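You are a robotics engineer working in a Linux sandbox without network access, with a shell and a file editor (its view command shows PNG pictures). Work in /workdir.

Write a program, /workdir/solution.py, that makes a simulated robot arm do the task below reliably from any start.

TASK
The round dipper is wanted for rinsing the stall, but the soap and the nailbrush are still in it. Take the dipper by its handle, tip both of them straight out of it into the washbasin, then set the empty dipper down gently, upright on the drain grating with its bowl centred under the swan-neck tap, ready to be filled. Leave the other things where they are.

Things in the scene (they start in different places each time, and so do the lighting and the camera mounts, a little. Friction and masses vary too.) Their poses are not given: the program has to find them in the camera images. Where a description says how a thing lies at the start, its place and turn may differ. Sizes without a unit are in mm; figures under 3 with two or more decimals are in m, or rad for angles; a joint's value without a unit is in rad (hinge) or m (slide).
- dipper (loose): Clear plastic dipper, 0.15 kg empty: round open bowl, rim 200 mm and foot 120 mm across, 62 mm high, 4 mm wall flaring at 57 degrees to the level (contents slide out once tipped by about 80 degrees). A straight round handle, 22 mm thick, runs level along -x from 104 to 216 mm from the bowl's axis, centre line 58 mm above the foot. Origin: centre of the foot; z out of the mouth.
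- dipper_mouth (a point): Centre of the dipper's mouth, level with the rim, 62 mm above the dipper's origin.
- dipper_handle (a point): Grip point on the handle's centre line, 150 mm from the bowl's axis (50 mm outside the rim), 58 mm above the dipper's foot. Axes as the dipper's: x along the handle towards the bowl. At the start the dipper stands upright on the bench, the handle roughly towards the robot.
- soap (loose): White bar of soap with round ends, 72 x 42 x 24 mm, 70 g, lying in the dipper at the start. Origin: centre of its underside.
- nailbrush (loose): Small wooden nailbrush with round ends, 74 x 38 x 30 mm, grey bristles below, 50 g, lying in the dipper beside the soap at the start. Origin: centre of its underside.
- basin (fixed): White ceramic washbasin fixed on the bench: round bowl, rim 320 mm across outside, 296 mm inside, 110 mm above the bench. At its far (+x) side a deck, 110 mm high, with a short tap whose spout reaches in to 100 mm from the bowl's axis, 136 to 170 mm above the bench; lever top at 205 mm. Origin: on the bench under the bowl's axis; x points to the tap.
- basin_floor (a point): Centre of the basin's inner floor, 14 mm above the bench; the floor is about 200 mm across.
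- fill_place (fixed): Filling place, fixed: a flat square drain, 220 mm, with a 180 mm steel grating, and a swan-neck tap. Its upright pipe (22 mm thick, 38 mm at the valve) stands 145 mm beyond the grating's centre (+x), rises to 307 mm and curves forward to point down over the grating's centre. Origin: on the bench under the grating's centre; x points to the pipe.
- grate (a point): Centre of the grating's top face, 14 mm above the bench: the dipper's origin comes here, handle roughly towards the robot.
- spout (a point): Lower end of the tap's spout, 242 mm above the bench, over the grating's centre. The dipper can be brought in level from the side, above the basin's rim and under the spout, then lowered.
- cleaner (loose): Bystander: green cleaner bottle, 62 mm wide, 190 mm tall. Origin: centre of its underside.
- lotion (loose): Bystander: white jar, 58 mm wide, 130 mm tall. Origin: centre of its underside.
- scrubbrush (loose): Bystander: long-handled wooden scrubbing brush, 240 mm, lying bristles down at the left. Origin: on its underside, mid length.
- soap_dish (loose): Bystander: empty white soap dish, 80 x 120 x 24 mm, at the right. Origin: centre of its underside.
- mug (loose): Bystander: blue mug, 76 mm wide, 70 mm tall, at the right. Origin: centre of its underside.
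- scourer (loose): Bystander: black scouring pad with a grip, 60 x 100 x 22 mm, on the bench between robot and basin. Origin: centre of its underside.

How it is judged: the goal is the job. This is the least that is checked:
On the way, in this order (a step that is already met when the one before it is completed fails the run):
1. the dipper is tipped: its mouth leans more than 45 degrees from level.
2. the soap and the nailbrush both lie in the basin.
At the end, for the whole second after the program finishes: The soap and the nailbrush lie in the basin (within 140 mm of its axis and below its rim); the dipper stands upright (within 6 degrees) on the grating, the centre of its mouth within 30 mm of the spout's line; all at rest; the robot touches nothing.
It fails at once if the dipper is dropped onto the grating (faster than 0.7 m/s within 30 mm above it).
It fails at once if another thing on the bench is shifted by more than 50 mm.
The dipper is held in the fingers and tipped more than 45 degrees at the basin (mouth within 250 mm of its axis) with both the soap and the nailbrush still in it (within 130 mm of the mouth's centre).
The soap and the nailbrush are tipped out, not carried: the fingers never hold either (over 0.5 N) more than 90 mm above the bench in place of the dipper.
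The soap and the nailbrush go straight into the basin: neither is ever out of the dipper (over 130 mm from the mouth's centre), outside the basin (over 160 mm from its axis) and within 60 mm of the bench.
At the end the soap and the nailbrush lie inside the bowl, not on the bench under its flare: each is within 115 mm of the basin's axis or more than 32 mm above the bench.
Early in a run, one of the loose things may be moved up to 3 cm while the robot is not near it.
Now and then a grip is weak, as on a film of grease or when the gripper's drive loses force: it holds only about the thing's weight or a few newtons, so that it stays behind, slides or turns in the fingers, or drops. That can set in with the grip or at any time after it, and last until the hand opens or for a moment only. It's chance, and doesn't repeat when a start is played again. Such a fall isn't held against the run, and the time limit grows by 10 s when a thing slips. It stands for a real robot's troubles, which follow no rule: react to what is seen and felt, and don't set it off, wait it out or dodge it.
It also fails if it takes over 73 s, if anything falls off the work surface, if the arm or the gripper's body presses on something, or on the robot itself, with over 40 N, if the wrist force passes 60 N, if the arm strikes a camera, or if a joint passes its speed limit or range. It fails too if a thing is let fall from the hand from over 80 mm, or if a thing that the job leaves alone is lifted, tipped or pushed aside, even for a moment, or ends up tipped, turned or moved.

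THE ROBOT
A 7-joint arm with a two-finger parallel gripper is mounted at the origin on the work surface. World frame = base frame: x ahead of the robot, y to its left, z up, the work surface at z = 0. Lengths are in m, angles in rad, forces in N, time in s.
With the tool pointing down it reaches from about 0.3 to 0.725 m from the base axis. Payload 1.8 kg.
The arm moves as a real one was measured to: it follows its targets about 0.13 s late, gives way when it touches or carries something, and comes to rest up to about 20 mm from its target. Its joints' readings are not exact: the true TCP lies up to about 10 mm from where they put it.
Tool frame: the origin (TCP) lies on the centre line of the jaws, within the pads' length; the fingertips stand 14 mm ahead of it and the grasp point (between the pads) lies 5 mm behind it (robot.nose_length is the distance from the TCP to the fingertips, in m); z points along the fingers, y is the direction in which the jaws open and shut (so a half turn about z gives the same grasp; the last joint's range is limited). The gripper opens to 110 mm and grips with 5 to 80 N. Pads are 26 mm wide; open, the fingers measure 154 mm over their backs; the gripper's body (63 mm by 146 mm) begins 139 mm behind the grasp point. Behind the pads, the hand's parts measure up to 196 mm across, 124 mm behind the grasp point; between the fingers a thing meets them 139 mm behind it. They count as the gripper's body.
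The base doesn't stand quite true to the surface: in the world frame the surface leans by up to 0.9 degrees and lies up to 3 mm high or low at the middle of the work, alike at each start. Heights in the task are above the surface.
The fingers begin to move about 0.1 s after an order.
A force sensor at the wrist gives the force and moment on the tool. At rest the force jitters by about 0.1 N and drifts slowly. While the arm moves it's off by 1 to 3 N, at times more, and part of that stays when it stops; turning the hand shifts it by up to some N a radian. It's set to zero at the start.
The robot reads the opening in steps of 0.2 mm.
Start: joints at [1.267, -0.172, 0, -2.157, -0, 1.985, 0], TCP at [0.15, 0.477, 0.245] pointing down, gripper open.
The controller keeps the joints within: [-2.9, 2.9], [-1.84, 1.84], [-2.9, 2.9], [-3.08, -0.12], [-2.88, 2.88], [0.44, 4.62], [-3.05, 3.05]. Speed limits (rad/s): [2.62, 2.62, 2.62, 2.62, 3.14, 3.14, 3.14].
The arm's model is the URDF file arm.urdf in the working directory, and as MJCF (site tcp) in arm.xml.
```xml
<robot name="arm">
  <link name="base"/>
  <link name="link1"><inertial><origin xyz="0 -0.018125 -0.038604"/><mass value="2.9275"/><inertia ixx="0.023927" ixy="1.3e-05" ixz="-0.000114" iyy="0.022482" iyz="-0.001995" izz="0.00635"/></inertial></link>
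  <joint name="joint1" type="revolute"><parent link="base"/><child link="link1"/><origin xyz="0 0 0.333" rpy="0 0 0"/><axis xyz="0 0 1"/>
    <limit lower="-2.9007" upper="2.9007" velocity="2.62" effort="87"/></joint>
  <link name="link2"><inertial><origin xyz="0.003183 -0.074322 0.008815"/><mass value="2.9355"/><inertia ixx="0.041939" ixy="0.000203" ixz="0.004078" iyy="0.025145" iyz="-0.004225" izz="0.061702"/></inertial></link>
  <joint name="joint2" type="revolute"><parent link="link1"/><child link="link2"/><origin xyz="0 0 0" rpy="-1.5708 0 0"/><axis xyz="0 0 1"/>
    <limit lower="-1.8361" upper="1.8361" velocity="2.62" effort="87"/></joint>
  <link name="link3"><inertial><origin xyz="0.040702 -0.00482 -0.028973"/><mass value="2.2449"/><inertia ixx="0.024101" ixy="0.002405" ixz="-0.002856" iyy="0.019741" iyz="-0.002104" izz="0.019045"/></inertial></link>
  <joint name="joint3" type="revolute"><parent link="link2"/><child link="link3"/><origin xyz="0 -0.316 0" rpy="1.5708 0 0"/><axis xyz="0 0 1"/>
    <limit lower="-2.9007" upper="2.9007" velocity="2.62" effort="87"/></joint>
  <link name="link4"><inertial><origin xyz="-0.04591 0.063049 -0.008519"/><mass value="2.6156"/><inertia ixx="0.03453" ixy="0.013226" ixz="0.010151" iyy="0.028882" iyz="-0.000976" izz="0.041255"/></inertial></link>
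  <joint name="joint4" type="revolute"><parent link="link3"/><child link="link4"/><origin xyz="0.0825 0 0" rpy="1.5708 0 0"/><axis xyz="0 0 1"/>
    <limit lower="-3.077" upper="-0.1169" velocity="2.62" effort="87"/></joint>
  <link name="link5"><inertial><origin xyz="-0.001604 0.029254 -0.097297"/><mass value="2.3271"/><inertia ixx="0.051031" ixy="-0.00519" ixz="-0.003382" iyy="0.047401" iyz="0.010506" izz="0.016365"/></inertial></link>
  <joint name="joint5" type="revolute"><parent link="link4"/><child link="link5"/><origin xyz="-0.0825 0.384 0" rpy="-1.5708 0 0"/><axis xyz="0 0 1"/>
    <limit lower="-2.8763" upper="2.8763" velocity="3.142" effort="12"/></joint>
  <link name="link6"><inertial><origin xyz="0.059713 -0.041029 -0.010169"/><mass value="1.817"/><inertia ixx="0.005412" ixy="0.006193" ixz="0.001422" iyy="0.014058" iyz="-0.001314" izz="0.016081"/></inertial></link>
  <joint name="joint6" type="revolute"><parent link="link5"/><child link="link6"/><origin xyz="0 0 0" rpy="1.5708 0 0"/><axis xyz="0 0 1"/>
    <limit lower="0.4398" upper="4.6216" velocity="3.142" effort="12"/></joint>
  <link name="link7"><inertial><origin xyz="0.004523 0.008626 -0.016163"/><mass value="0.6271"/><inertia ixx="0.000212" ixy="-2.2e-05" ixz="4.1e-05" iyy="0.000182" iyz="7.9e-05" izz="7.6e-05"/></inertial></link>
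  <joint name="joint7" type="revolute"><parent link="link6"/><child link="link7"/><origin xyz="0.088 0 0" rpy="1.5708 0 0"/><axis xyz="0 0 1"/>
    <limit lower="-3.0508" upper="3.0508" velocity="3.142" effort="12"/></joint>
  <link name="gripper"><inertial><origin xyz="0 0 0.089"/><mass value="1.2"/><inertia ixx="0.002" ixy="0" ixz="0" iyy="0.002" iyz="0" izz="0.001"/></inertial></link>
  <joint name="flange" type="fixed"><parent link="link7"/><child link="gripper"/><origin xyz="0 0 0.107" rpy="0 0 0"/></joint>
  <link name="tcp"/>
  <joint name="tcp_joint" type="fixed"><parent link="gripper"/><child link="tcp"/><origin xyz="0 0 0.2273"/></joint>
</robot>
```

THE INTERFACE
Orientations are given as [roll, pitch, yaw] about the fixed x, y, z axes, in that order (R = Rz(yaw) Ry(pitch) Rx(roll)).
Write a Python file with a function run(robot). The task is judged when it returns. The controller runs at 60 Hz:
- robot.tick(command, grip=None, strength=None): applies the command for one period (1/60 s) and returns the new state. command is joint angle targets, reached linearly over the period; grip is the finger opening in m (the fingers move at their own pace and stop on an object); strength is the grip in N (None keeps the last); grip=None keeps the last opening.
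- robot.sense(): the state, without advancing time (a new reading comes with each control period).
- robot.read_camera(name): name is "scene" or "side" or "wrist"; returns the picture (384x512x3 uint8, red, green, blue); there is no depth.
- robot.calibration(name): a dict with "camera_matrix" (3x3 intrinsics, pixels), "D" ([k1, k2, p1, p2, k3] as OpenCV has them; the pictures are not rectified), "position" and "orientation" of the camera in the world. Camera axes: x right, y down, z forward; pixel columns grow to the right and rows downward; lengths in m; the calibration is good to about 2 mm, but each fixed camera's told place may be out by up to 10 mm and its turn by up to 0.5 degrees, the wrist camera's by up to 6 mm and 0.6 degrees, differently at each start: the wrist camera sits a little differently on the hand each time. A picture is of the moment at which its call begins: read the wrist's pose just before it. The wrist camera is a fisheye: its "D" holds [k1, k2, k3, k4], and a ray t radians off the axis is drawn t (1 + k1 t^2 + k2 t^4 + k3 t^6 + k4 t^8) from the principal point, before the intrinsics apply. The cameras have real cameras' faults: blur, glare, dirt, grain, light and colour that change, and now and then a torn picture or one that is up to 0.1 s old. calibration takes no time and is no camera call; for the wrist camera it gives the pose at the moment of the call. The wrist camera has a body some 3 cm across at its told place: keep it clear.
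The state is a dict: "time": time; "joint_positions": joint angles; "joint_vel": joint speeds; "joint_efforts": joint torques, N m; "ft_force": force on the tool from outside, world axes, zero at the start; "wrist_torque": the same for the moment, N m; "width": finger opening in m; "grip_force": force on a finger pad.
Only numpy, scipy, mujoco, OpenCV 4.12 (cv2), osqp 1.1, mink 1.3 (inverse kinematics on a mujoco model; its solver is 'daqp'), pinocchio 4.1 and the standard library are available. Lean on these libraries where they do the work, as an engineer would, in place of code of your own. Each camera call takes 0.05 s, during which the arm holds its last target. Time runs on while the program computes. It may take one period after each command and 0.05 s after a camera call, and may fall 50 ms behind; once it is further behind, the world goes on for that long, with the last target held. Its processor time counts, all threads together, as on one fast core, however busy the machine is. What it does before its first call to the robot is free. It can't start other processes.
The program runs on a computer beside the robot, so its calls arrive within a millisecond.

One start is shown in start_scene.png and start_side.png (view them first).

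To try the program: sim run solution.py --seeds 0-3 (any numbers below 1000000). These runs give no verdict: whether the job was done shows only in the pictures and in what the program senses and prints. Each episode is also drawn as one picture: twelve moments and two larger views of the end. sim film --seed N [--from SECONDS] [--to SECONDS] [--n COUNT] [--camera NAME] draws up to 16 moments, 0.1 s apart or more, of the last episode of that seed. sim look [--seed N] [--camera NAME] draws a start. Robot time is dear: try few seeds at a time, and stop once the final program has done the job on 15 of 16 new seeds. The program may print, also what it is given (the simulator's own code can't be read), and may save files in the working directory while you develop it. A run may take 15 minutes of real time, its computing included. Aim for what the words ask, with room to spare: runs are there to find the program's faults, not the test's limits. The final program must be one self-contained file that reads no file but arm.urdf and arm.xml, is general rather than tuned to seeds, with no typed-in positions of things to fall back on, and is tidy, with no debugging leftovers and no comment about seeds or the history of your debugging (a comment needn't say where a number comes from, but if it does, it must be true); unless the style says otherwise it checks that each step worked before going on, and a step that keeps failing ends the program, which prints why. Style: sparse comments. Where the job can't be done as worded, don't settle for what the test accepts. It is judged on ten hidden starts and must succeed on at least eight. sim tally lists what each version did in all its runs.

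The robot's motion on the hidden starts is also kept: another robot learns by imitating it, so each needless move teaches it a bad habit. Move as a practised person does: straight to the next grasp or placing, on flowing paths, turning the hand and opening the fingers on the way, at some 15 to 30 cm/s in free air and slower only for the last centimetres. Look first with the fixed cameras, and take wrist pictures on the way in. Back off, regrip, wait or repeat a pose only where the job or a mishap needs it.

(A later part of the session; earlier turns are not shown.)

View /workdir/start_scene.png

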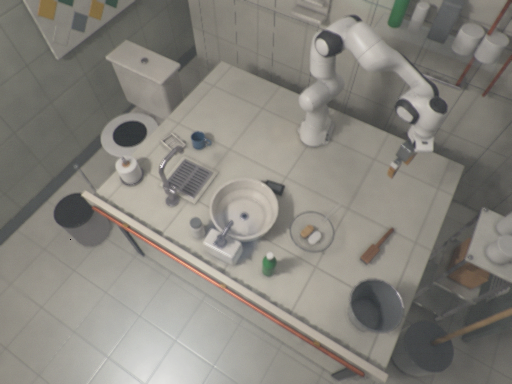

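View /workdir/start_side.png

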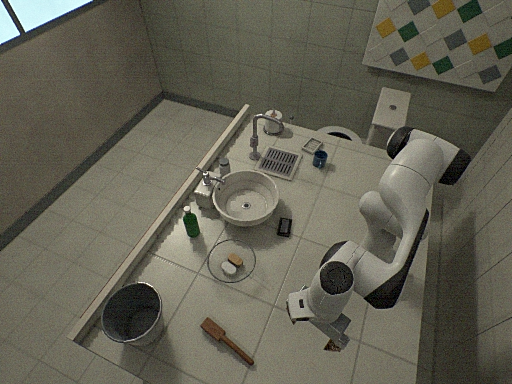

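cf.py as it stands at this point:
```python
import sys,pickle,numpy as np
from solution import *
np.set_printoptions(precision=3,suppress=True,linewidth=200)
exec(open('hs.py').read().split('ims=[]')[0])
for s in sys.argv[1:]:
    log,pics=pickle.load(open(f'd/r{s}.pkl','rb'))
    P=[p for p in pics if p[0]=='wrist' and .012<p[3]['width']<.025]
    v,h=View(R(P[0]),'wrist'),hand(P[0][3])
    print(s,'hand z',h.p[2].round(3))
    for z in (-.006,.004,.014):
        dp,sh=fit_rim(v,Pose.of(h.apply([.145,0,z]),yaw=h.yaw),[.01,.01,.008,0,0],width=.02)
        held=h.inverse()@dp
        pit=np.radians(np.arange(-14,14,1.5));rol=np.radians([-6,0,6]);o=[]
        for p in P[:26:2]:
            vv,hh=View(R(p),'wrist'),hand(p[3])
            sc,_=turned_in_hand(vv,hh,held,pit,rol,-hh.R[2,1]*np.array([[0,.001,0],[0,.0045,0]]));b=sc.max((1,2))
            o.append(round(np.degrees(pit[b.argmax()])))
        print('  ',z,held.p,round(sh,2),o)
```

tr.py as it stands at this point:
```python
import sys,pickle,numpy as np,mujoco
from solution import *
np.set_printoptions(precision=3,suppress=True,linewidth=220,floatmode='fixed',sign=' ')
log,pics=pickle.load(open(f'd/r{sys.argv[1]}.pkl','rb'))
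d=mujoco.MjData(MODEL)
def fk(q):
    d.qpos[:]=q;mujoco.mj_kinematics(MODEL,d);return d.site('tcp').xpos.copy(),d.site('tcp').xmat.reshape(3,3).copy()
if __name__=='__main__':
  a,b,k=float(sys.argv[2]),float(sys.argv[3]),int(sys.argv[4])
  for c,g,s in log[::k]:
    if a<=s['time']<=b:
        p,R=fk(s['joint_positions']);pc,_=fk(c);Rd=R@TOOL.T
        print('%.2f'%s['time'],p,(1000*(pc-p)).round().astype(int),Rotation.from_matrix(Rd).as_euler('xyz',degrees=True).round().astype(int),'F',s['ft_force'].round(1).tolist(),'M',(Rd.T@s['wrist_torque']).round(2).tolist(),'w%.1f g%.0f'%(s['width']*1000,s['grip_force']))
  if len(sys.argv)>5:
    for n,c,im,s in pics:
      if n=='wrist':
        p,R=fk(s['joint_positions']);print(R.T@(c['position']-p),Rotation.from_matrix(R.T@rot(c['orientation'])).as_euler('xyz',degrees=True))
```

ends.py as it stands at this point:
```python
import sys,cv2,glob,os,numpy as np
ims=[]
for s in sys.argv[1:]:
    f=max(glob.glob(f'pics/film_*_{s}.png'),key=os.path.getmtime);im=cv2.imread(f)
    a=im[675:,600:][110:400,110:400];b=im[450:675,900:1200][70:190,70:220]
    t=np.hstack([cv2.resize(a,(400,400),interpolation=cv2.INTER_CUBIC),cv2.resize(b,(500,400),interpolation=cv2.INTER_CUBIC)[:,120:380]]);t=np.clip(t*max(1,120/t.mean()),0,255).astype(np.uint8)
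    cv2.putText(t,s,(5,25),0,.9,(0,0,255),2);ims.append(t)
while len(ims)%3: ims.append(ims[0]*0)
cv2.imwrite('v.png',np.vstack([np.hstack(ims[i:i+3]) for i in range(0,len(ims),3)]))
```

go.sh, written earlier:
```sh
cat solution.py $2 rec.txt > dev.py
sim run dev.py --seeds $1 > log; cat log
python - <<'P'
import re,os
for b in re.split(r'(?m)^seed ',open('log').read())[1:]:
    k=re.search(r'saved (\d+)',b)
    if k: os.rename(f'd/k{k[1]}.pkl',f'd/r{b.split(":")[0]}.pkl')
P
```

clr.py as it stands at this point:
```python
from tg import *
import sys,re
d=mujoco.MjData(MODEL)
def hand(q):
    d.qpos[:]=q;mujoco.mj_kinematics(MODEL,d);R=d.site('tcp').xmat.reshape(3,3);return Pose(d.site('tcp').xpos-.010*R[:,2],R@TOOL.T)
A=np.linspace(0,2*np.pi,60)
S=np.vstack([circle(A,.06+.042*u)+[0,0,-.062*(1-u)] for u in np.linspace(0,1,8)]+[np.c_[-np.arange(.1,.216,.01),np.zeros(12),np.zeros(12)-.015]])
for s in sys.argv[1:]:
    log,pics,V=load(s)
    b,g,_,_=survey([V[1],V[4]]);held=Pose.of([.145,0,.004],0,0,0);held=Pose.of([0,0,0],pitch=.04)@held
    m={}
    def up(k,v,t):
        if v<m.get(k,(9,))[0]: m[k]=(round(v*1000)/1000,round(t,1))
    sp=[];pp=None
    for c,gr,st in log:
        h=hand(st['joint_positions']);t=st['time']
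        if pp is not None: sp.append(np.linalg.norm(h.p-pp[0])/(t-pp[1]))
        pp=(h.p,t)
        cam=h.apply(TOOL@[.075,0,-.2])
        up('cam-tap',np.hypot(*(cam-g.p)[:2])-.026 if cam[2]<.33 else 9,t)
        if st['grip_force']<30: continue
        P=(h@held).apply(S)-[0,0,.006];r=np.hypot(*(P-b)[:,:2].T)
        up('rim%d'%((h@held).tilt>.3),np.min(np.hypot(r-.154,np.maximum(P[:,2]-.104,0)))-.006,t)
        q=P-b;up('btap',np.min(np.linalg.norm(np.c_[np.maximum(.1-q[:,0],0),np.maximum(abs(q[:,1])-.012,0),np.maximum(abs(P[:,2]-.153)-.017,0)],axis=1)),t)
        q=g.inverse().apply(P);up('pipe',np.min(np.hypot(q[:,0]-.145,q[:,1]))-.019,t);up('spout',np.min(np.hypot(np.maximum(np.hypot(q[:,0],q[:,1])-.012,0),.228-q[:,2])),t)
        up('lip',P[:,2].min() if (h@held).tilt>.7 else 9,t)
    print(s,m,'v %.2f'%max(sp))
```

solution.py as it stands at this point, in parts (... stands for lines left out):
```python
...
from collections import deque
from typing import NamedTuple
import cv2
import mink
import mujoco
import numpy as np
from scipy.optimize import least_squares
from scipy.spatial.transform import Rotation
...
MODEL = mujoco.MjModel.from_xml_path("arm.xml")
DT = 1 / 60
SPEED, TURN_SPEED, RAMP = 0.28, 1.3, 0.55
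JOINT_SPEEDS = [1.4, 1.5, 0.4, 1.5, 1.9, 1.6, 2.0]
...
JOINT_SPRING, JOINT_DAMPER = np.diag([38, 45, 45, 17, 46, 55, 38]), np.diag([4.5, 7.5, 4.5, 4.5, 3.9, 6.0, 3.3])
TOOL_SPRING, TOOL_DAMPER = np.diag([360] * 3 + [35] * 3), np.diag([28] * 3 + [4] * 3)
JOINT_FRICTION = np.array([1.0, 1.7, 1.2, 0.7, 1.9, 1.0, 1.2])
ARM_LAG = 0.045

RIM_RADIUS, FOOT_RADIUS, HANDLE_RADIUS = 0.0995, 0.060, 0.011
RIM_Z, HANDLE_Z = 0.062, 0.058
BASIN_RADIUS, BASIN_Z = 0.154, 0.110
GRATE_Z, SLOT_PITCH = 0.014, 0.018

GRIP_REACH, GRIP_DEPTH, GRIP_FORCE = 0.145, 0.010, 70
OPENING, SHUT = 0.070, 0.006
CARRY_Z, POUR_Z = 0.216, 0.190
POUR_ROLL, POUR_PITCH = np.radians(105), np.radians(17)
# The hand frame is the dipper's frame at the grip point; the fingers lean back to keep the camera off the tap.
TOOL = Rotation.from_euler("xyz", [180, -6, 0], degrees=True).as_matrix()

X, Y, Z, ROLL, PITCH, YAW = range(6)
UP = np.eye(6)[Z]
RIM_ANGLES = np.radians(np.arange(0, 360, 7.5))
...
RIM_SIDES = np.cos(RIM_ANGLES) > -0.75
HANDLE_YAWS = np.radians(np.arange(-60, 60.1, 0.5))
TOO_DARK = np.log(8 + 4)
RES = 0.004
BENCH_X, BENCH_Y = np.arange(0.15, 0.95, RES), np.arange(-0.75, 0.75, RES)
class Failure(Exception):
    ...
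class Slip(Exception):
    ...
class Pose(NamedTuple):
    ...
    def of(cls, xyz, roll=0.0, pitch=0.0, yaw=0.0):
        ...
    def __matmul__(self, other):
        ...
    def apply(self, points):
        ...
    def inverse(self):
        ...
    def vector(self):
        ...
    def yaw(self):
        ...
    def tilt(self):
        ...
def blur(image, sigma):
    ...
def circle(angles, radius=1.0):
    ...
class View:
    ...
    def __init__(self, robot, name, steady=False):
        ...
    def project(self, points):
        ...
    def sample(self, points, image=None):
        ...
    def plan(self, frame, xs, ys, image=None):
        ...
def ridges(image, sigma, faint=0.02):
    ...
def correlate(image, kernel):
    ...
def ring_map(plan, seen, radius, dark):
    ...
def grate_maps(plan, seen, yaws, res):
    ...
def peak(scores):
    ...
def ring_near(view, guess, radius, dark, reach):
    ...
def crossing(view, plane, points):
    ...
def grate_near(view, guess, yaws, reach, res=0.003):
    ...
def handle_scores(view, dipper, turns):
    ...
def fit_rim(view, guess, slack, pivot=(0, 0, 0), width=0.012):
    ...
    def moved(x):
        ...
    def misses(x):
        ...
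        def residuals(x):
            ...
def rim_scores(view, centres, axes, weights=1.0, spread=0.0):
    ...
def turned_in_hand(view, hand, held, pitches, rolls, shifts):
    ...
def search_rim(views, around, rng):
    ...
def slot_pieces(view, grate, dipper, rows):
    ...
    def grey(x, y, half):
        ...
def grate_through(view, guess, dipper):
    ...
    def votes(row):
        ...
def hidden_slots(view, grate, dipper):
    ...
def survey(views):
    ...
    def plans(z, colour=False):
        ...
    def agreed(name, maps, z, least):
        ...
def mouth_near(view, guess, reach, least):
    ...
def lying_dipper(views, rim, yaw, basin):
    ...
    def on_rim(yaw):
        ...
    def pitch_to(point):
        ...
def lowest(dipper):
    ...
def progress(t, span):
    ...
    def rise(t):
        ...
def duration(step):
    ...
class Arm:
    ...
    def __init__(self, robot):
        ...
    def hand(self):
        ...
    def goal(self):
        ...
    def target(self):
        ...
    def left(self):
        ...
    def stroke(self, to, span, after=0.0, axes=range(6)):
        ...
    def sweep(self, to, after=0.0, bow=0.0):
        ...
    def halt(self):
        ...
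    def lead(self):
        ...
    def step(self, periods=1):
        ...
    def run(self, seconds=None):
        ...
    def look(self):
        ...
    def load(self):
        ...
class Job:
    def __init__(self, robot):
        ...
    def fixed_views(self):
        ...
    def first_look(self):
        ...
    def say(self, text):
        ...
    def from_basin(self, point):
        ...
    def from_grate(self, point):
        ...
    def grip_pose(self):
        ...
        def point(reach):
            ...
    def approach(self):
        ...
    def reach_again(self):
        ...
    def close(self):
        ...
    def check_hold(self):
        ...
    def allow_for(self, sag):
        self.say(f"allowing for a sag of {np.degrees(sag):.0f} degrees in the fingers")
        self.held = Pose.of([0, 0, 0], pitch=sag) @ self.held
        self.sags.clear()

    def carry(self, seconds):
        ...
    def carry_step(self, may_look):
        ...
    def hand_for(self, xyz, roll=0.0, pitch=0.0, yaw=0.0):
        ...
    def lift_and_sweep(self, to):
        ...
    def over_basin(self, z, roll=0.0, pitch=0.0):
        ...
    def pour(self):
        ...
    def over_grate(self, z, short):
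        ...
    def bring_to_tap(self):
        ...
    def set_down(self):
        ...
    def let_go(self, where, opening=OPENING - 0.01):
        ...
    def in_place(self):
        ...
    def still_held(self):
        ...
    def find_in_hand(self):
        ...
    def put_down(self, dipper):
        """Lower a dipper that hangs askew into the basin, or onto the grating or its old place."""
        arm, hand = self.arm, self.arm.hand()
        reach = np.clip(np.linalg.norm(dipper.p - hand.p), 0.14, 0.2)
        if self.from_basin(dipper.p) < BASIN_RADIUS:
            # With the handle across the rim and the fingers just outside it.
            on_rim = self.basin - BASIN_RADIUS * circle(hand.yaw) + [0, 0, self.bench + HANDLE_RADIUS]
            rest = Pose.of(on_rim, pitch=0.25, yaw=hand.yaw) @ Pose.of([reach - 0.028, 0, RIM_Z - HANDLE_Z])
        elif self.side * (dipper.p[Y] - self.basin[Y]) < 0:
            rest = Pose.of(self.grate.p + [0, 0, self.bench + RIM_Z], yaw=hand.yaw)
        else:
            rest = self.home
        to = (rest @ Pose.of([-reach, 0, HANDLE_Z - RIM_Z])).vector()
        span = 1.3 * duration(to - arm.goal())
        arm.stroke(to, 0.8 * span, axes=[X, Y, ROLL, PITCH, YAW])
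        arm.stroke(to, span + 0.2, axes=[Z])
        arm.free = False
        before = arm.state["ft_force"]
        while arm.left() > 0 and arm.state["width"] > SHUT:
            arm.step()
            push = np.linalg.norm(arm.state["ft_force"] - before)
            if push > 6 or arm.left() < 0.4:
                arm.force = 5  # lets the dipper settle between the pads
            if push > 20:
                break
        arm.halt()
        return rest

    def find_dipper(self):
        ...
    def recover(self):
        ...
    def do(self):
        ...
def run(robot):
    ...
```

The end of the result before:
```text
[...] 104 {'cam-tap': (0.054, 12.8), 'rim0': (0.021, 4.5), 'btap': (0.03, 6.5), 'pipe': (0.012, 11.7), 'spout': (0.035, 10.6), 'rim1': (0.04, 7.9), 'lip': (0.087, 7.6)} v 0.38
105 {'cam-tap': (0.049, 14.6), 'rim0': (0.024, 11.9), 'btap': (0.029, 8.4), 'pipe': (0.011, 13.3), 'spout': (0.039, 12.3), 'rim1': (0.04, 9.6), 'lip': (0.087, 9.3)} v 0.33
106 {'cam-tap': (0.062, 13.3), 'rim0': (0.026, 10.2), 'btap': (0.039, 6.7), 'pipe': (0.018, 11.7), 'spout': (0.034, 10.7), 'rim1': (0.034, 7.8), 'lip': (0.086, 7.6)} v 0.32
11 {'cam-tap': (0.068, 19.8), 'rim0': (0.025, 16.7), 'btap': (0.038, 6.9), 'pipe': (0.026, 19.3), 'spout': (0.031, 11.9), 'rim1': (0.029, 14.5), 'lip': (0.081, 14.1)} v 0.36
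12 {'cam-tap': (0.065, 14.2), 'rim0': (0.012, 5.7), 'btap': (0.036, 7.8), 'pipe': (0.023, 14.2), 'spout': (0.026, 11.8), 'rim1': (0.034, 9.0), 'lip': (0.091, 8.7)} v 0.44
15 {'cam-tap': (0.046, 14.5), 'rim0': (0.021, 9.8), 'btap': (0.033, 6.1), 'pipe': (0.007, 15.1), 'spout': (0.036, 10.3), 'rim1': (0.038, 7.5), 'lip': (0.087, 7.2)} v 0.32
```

```bash
cd /workdir && sh go.sh 201 | grep -v drawn; python cf.py 201 | grep 0.004; python tr.py 201 3.4 4.8 4 | cut -c1-140
```

```text
seed 201: ran (17.72 s, 0.17 s of it while the program computed)
  peaks (forces smoothed over 0.04 s; joint_speed as a share of its limit): {'wrist_N': 4.57, 'joint_speed': 0.45}
  printed:
      3.7 s  the fingers have lost their force
      8.1 s  allowing for a sag of 7 degrees in the fingers
     10.1 s  allowing for a sag of -6 degrees in the fingers
     16.4 s  done: the dipper stands 5 mm from the grating's centre
    saved 27376
1 run
   0.004 [ 0.144 -0.001  0.001] 0.94 [2, 2, 7, 8, 8, 6, 7, 4, 4, -4, -4, 1, 4]
3.44 [ 0.437  0.339  0.052] [ 2 -3  6] [  0   0  28] F [0.7, 0.1, 0.3] M [0.01, 0.21, -0.03] w37.8 g0
3.51 [ 0.437  0.339  0.052] [ 2 -3  6] [  0   0  28] F [0.6, 0.1, 0.4] M [-0.02, 0.27, -0.03] w18.1 g70
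3.62 [ 0.437  0.339  0.052] [ 2 -3  6] [  0   0  28] F [0.6, -0.1, 0.6] M [-0.0, 0.26, -0.0] w18.1 g70
3.69 [ 0.437  0.339  0.052] [ 1 -4 11] [  0   0  28] F [0.7, 0.1, 0.5] M [0.04, 0.2, 0.0] w18.0 g22
3.76 [ 0.437  0.339  0.053] [ 1 -3  6] [  0   0  28] F [0.1, -0.3, -0.5] M [0.01, 0.37, -0.02] w19.5 g12
3.83 [ 0.437  0.339  0.053] [ 1 -3  6] [  0   0  28] F [0.8, 0.0, -1.2] M [0.04, 0.24, 0.01] w19.5 g11
3.89 [ 0.437  0.339  0.053] [ 1 -3  6] [  0   0  28] F [0.7, 0.1, -0.7] M [0.05, 0.21, 0.01] w19.5 g11
4.01 [ 0.437  0.339  0.053] [ 2 -3  6] [  0   0  28] F [0.7, 0.2, -0.5] M [0.06, 0.22, 0.01] w19.5 g11
4.08 [ 0.437  0.339  0.053] [ 4 -2  5] [  0   0  28] F [0.8, 0.1, -0.6] M [0.04, 0.21, 0.0] w19.5 g11
4.14 [ 0.437  0.339  0.053] [ 5 -1  4] [  0   0  28] F [0.6, 0.2, -0.7] M [0.05, 0.22, 0.02] w19.5 g11
4.21 [ 0.437  0.339  0.053] [ 5 -1  4] [  0   0  28] F [0.8, 0.2, -0.6] M [0.04, 0.23, 0.01] w19.5 g11
4.28 [ 0.437  0.339  0.053] [ 4 -2  4] [  0   0  28] F [0.8, 0.2, -0.5] M [0.04, 0.23, 0.01] w19.5 g11
4.34 [ 0.437  0.339  0.053] [ 3 -2  5] [  0   0  28] F [0.6, 0.0, 0.2] M [0.03, 0.26, -0.01] w20.4 g5
4.41 [ 0.437  0.339  0.053] [ 3 -2  5] [  0   0  28] F [0.5, 0.2, 0.1] M [0.03, 0.28, -0.0] w20.4 g5
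4.47 [ 0.437  0.339  0.053] [ 3 -2  5] [  0   0  28] F [0.5, 0.1, 0.1] M [0.02, 0.27, -0.01] w20.4 g5
4.54 [ 0.437  0.339  0.053] [ 3 -2  5] [  0   0  28] F [0.6, 0.0, 0.2] M [0.03, 0.24, -0.01] w20.4 g5
4.61 [ 0.437  0.339  0.053] [ 3 -2  5] [  0   0  28] F [0.6, 0.0, 0.3] M [0.02, 0.25, 0.0] w20.4 g5
4.67 [ 0.437  0.339  0.053] [ 3 -2  5] [  0   0  28] F [0.7, -0.0, 0.2] M [0.0, 0.25, -0.02] w20.4 g5
4.74 [ 0.437  0.339  0.053] [ 3 -2  5] [  0   0  28] F [0.7, 0.1, 0.3] M [0.0, 0.25, 0.0] w18.7 g19
```

```bash
cd /workdir && python - <<'P'
s=open('solution.py').read()
def rep(a,b):
    global s
    assert s.count(a)==1,a
    s=s.replace(a,b)
rep("GRIP_REACH, GRIP_DEPTH, GRIP_FORCE = 0.145, 0.010, 70","GRIP_REACH, GRIP_DEPTH, GRIP_FORCE = 0.140, 0.010, 80")
rep("""        self.held = Pose.of([0, 0, 0], pitch=sag) @ self.held
        self.sags.clear()
""","""        hand, sagged = self.arm.hand(), Pose.of([0, 0, 0], pitch=sag) @ self.held
        sunk = (hand @ self.held).p[Z] - (hand @ sagged).p[Z]
        self.arm.stroke(self.arm.goal() + max(sunk, 0) * UP, 0.5)
        self.held = sagged
        self.sags.clear()
""")
rep("np.clip(np.linalg.norm(dipper.p - hand.p), 0.14, 0.2)","np.clip(np.linalg.norm(dipper.p - hand.p), GRIP_REACH, 0.2)")
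open('solution.py','w').write(s)
P
sed -i 's/\.145,0,z/.14,0,z/' cf.py; sed -i 's/Pose.of(\[.145,0,.004\]/Pose.of([.14,0,.004]/' clr.py
sh go.sh 201,206 | grep -v drawn; python cf.py 201 206| grep 0.004; python clr.py 201 206;  python tr.py 201 3.4 4.8 6 | cut -c1-140
```

```text
seed 201: ran (15.23 s, 0.17 s of it while the program computed)
  peaks (forces smoothed over 0.04 s; joint_speed as a share of its limit): {'wrist_N': 4.49, 'joint_speed': 0.45}
  printed:
     13.9 s  done: the dipper stands 4 mm from the grating's centre
    saved 27376
seed 206: ran (17.35 s, 0.17 s of it while the program computed)
  peaks (forces smoothed over 0.04 s; joint_speed as a share of its limit): {'wrist_N': 4.57, 'joint_speed': 0.48}
  printed:
     16.0 s  done: the dipper stands 3 mm from the grating's centre
    saved 49626
2 run
   0.004 [ 0.139 -0.001  0.001] 0.91 [2, 4, 8, 4, 1, 2, 0, -2, -2, 1, 2, 1, 0]
   0.004 [0.139 0.    0.001] 1.0 [0, 1, 2, 4, 4, 1, 0, 0, -2, 0, 1, 0, 1]
201 {'cam-tap': (0.051, 13.2), 'rim0': (0.023, 10.2), 'btap': (0.032, 6.5), 'pipe': (0.016, 11.6), 'spout': (0.035, 10.6), 'rim1': (0.036, 7.8), 'lip': (0.084, 7.5)} v 0.33
206 {'cam-tap': (0.052, 15.3), 'rim0': (0.028, 12.0), 'btap': (0.027, 8.5), 'pipe': (0.018, 14.9), 'spout': (0.033, 12.6), 'rim1': (0.04, 9.9), 'lip': (0.087, 9.4)} v 0.36
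3.43 [ 0.442  0.342  0.053] [ 2 -3  6] [  0   0  28] F [0.9, 0.2, 0.4] M [0.01, 0.2, -0.03] w37.8 g0
3.53 [ 0.442  0.342  0.053] [ 2 -3  6] [  0   0  28] F [0.6, -0.2, 0.6] M [-0.01, 0.25, -0.02] w18.0 g80
3.68 [ 0.442  0.342  0.053] [ 1 -3 11] [  0   0  28] F [0.6, -0.1, 0.8] M [-0.01, 0.25, 0.0] w18.0 g80
3.78 [ 0.442  0.342  0.053] [-2 -5 24] [  0   0  28] F [0.5, -0.4, -1.7] M [-0.01, 0.39, -0.04] w18.0 g80
3.88 [ 0.442  0.342  0.058] [-3 -6 38] [  0   0  28] F [1.4, 0.4, -3.8] M [0.05, 0.49, -0.0] w18.0 g80
4.03 [ 0.439  0.338  0.076] [ 0 -3 56] [  0   0  28] F [0.5, 0.0, -5.1] M [0.04, 0.7, -0.0] w18.0 g80
4.13 [ 0.438  0.337  0.097] [ 2 -1 56] [  0   1  27] F [0.1, 0.0, -3.4] M [0.02, 0.68, -0.01] w18.0 g80
4.23 [ 0.439  0.336  0.125] [  3   0  50] [  0   1  27] F [1.2, 0.9, -3.3] M [0.04, 0.61, -0.0] w18.0 g80
4.38 [ 0.440  0.336  0.164] [ 1 -7 40] [  0   0  27] F [0.2, 0.4, -2.5] M [0.14, 0.51, 0.02] w18.0 g80
4.48 [ 0.441  0.333  0.186] [ -4 -20  28] [  0   0  27] F [0.8, 2.2, -0.6] M [0.27, 0.44, 0.04] w18.0 g80
4.58 [ 0.441  0.323  0.200] [-13 -35  16] [  0   0  26] F [0.2, 2.0, -0.6] M [0.29, 0.44, 0.04] w18.0 g80
4.73 [ 0.439  0.294  0.208] [-17 -47   5] [  0   0  23] F [1.6, 3.1, -1.3] M [0.38, 0.31, 0.07] w18.0 g80
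```

```bash
cd /workdir && md5sum solution.py && sim run solution.py --seeds 300-307 | grep -v drawn; python ends.py 300 301 302 303 304 305 306 307; sim tally | tail -1
```

View /workdir/v.png

```text
ca4062ab5539a4431ae6d218fa843ea8  solution.py
seed 300: ran (16.85 s, 0.18 s of it while the program computed)
  peaks (forces smoothed over 0.04 s; joint_speed as a share of its limit): {'wrist_N': 4.48, 'joint_speed': 0.44}
  printed:
     15.5 s  done: the dipper stands 4 mm from the grating's centre
seed 301: ran (17.45 s, 0.17 s of it while the program computed)
  peaks (forces smoothed over 0.04 s; joint_speed as a share of its limit): {'wrist_N': 4.71, 'joint_speed': 0.55}
  printed:
     16.1 s  done: the dipper stands 4 mm from the grating's centre
seed 302: ran (15.69 s, 0.19 s of it while the program computed)
  peaks (forces smoothed over 0.04 s; joint_speed as a share of its limit): {'wrist_N': 4.65, 'joint_speed': 0.51}
  printed:
     14.3 s  done: the dipper stands 5 mm from the grating's centre
seed 303: ran (16.77 s, 0.18 s of it while the program computed)
  peaks (forces smoothed over 0.04 s; joint_speed as a share of its limit): {'wrist_N': 4.09, 'joint_speed': 0.46}
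  printed:
     15.4 s  done: the dipper stands 3 mm from the grating's centre
seed 304: ran (15.36 s, 0.17 s of it while the program computed)
  peaks (forces smoothed over 0.04 s; joint_speed as a share of its limit): {'wrist_N': 4.68, 'joint_speed': 0.48}
  printed:
     14.0 s  done: the dipper stands 6 mm from the grating's centre
seed 305: ran (17.12 s, 0.17 s of it while the program computed)
  peaks (forces smoothed over 0.04 s; joint_speed as a share of its limit): {'wrist_N': 4.36, 'joint_speed': 0.56}
  printed:
     15.8 s  done: the dipper stands 5 mm from the grating's centre
seed 306: ran (17.17 s, 0.18 s of it while the program computed)
  peaks (forces smoothed over 0.04 s; joint_speed as a share of its limit): {'wrist_N': 4.61, 'joint_speed': 0.47}
  printed:
     15.8 s  done: the dipper stands 4 mm from the grating's centre
seed 307: ran (20.93 s, 0.18 s of it while the program computed)
  peaks (forces smoothed over 0.04 s; joint_speed as a share of its limit): {'wrist_N': 4.67, 'joint_speed': 0.4}
  printed:
     10.6 s  the fingers have lost their force
     15.5 s  allowing for a sag of 10 degrees in the fingers
     19.6 s  done: the dipper stands 15 mm from the grating's centre
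8 run
version 17, solution.py as it stands: 8 runs, on seeds 300-307; peak wrist force 5 N, highest fall 65 mm, largest shift of a thing to be left alone 0 mm
```

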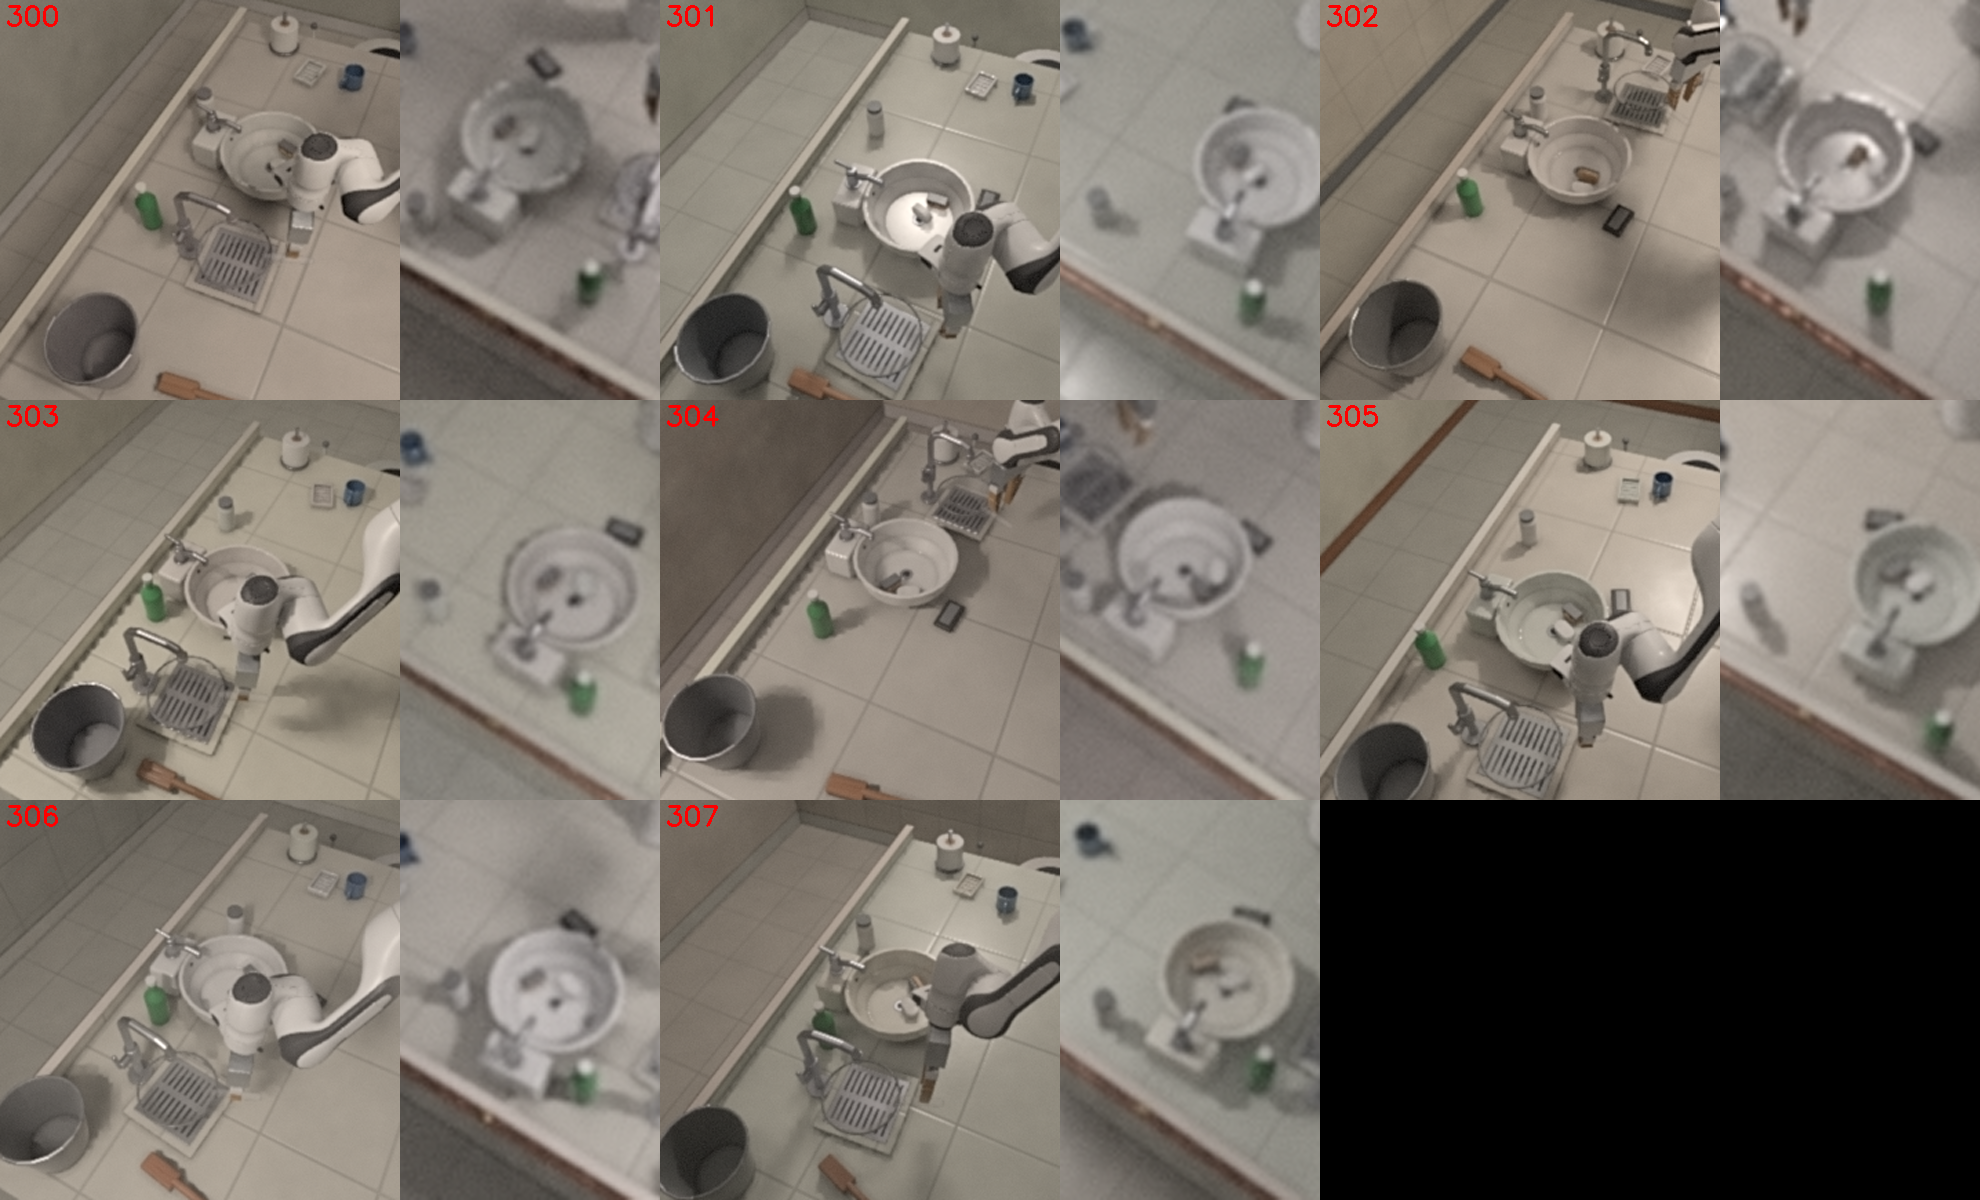

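```bash
cd /workdir && sim run solution.py --seeds 308-315 | grep -v drawn; python ends.py 308 309 310 311 312 313 314 315; sim tally | tail -1; md5sum solution.py
```

View /workdir/v.png

```text
seed 308: ran (14.79 s, 0.17 s of it while the program computed)
  peaks (forces smoothed over 0.04 s; joint_speed as a share of its limit): {'wrist_N': 4.56, 'joint_speed': 0.41}
  printed:
     13.4 s  done: the dipper stands 4 mm from the grating's centre
seed 309: ran (14.93 s, 0.17 s of it while the program computed)
  peaks (forces smoothed over 0.04 s; joint_speed as a share of its limit): {'wrist_N': 4.6, 'joint_speed': 0.43}
  printed:
     13.6 s  done: the dipper stands 4 mm from the grating's centre
seed 310: ran (15.71 s, 0.17 s of it while the program computed)
  peaks (forces smoothed over 0.04 s; joint_speed as a share of its limit): {'wrist_N': 4.38, 'joint_speed': 0.53}
  printed:
     14.4 s  done: the dipper stands 5 mm from the grating's centre
seed 311: ran (15.07 s, 0.18 s of it while the program computed)
  peaks (forces smoothed over 0.04 s; joint_speed as a share of its limit): {'wrist_N': 4.52, 'joint_speed': 0.47}
  printed:
     13.7 s  done: the dipper stands 3 mm from the grating's centre
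seed 312: ran (21.56 s, 0.23 s of it while the program computed)
  peaks (forces smoothed over 0.04 s; joint_speed as a share of its limit): {'wrist_N': 4.88, 'joint_speed': 0.46}
  printed:
      7.3 s  allowing for a sag of 10 degrees in the fingers
     11.2 s  the dipper has turned in the fingers
     12.5 s  the dipper has turned in the fingers
     20.2 s  done: the dipper stands 17 mm from the grating's centre
seed 313: ran (17.39 s, 0.17 s of it while the program computed)
  peaks (forces smoothed over 0.04 s; joint_speed as a share of its limit): {'wrist_N': 4.26, 'joint_speed': 0.46}
  printed:
     16.0 s  done: the dipper stands 5 mm from the grating's centre
seed 314: ran (14.75 s, 0.17 s of it while the program computed)
  peaks (forces smoothed over 0.04 s; joint_speed as a share of its limit): {'wrist_N': 4.73, 'joint_speed': 0.45}
  printed:
     13.4 s  done: the dipper stands 6 mm from the grating's centre
seed 315: ran (15.48 s, 0.17 s of it while the program computed)
  peaks (forces smoothed over 0.04 s; joint_speed as a share of its limit): {'wrist_N': 4.55, 'joint_speed': 0.52}
  printed:
     14.1 s  done: the dipper stands 2 mm from the grating's centre
8 run
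version 17, solution.py as it stands: 16 runs, on seeds 300-315; peak wrist force 5 N, highest fall 72 mm, largest shift of a thing to be left alone 0 mm
ca4062ab5539a4431ae6d218fa843ea8  solution.py
```

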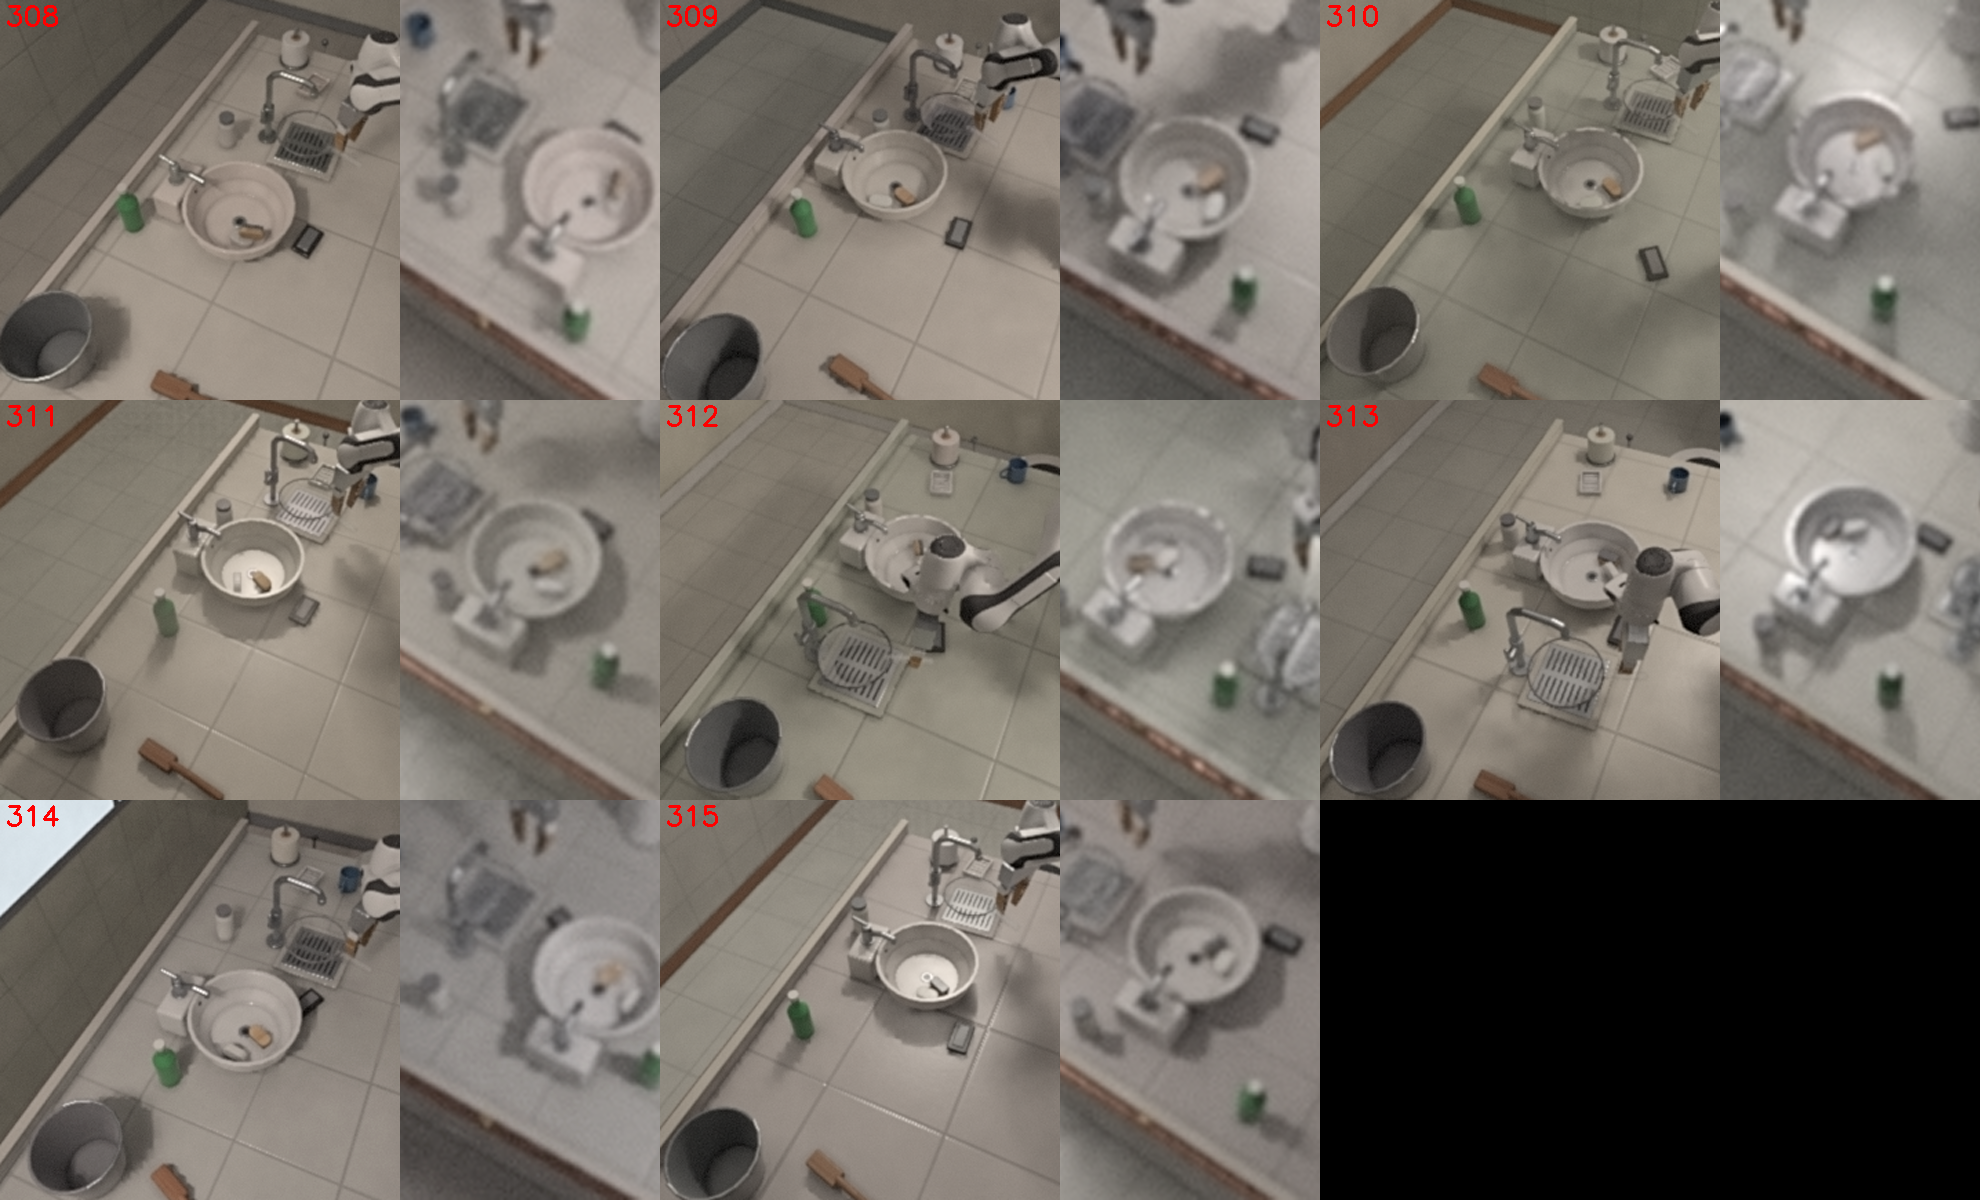

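```bash
cd /workdir && sim film --seed 310 --from 8.8 --to 10.3 --n 4 --camera wrist; cp $(ls -t pics/part_*_310.png | head -1) a.png; cp $(ls -t pics/film_*_312.png | head -1) b.png; awk 'length>120' solution.py | wc -l; grep -n "open(\|pickle\|DBG\|seed" solution.py; wc -l solution.py
```

View /workdir/a.png

View /workdir/b.png

```text
picture: /workdir/pics/part_3_310.png
0
943 solution.py
```

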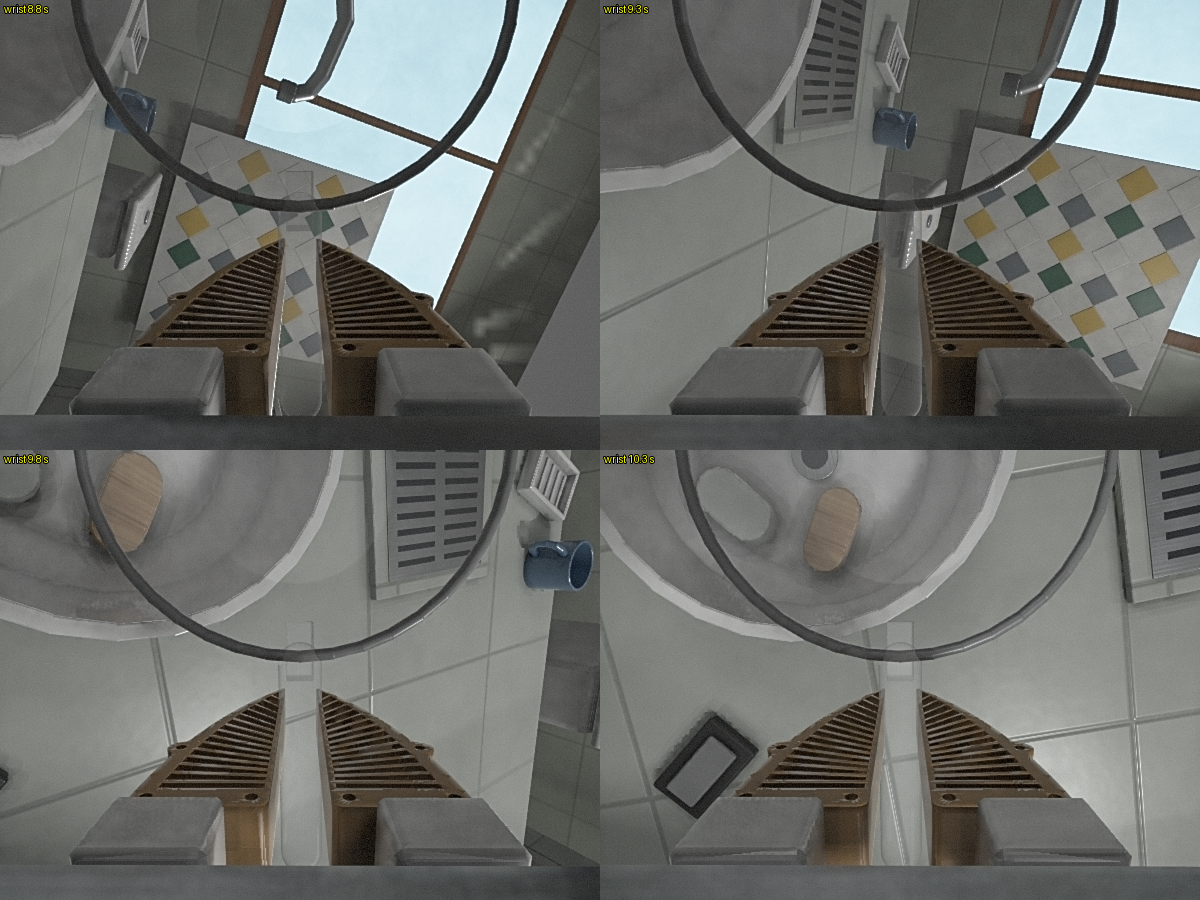

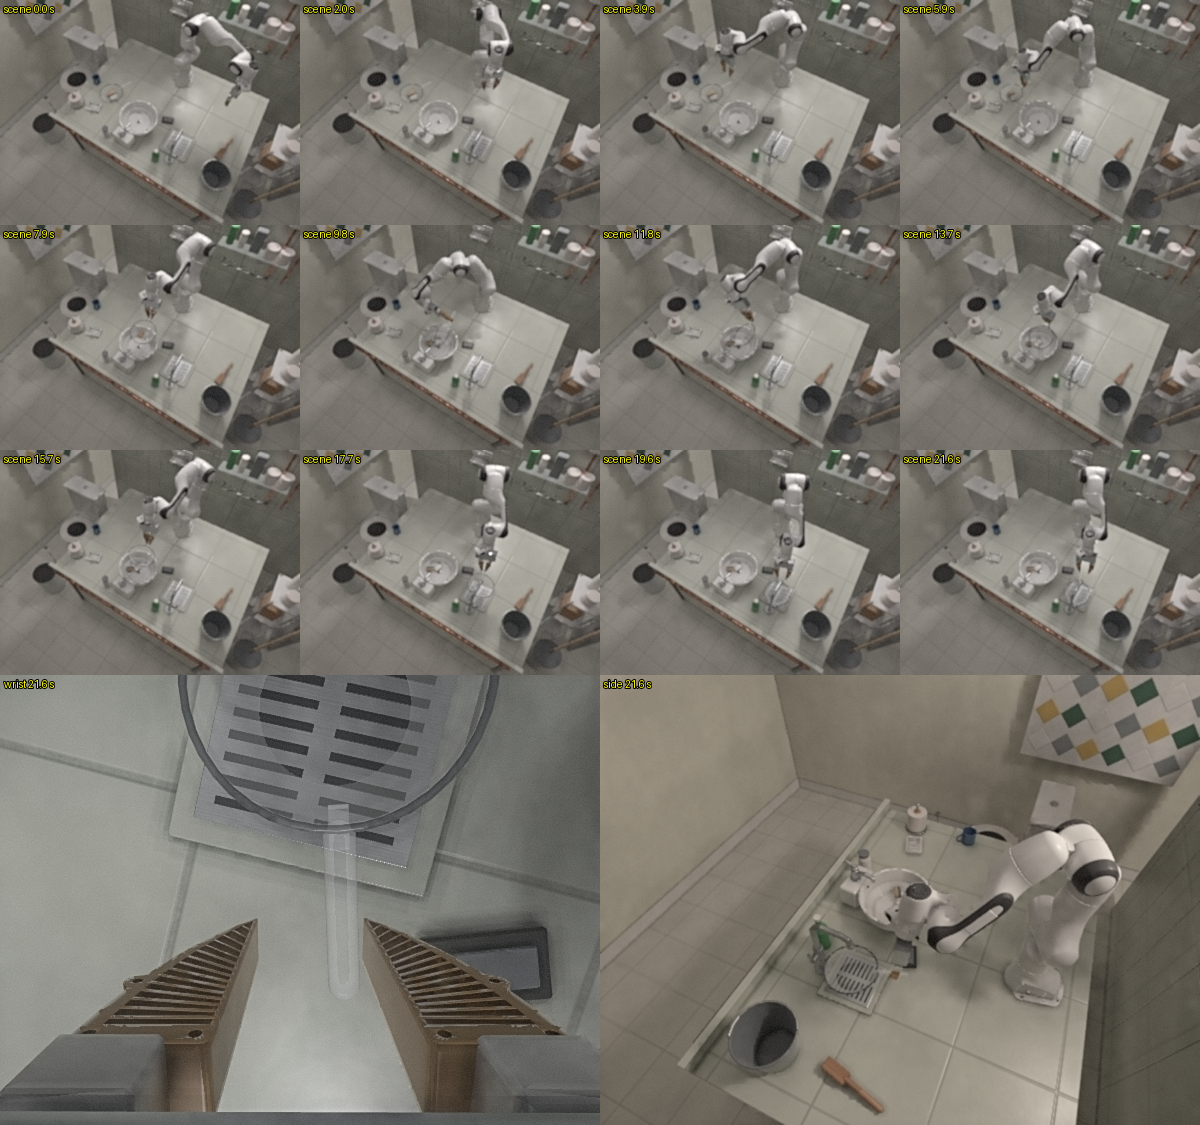

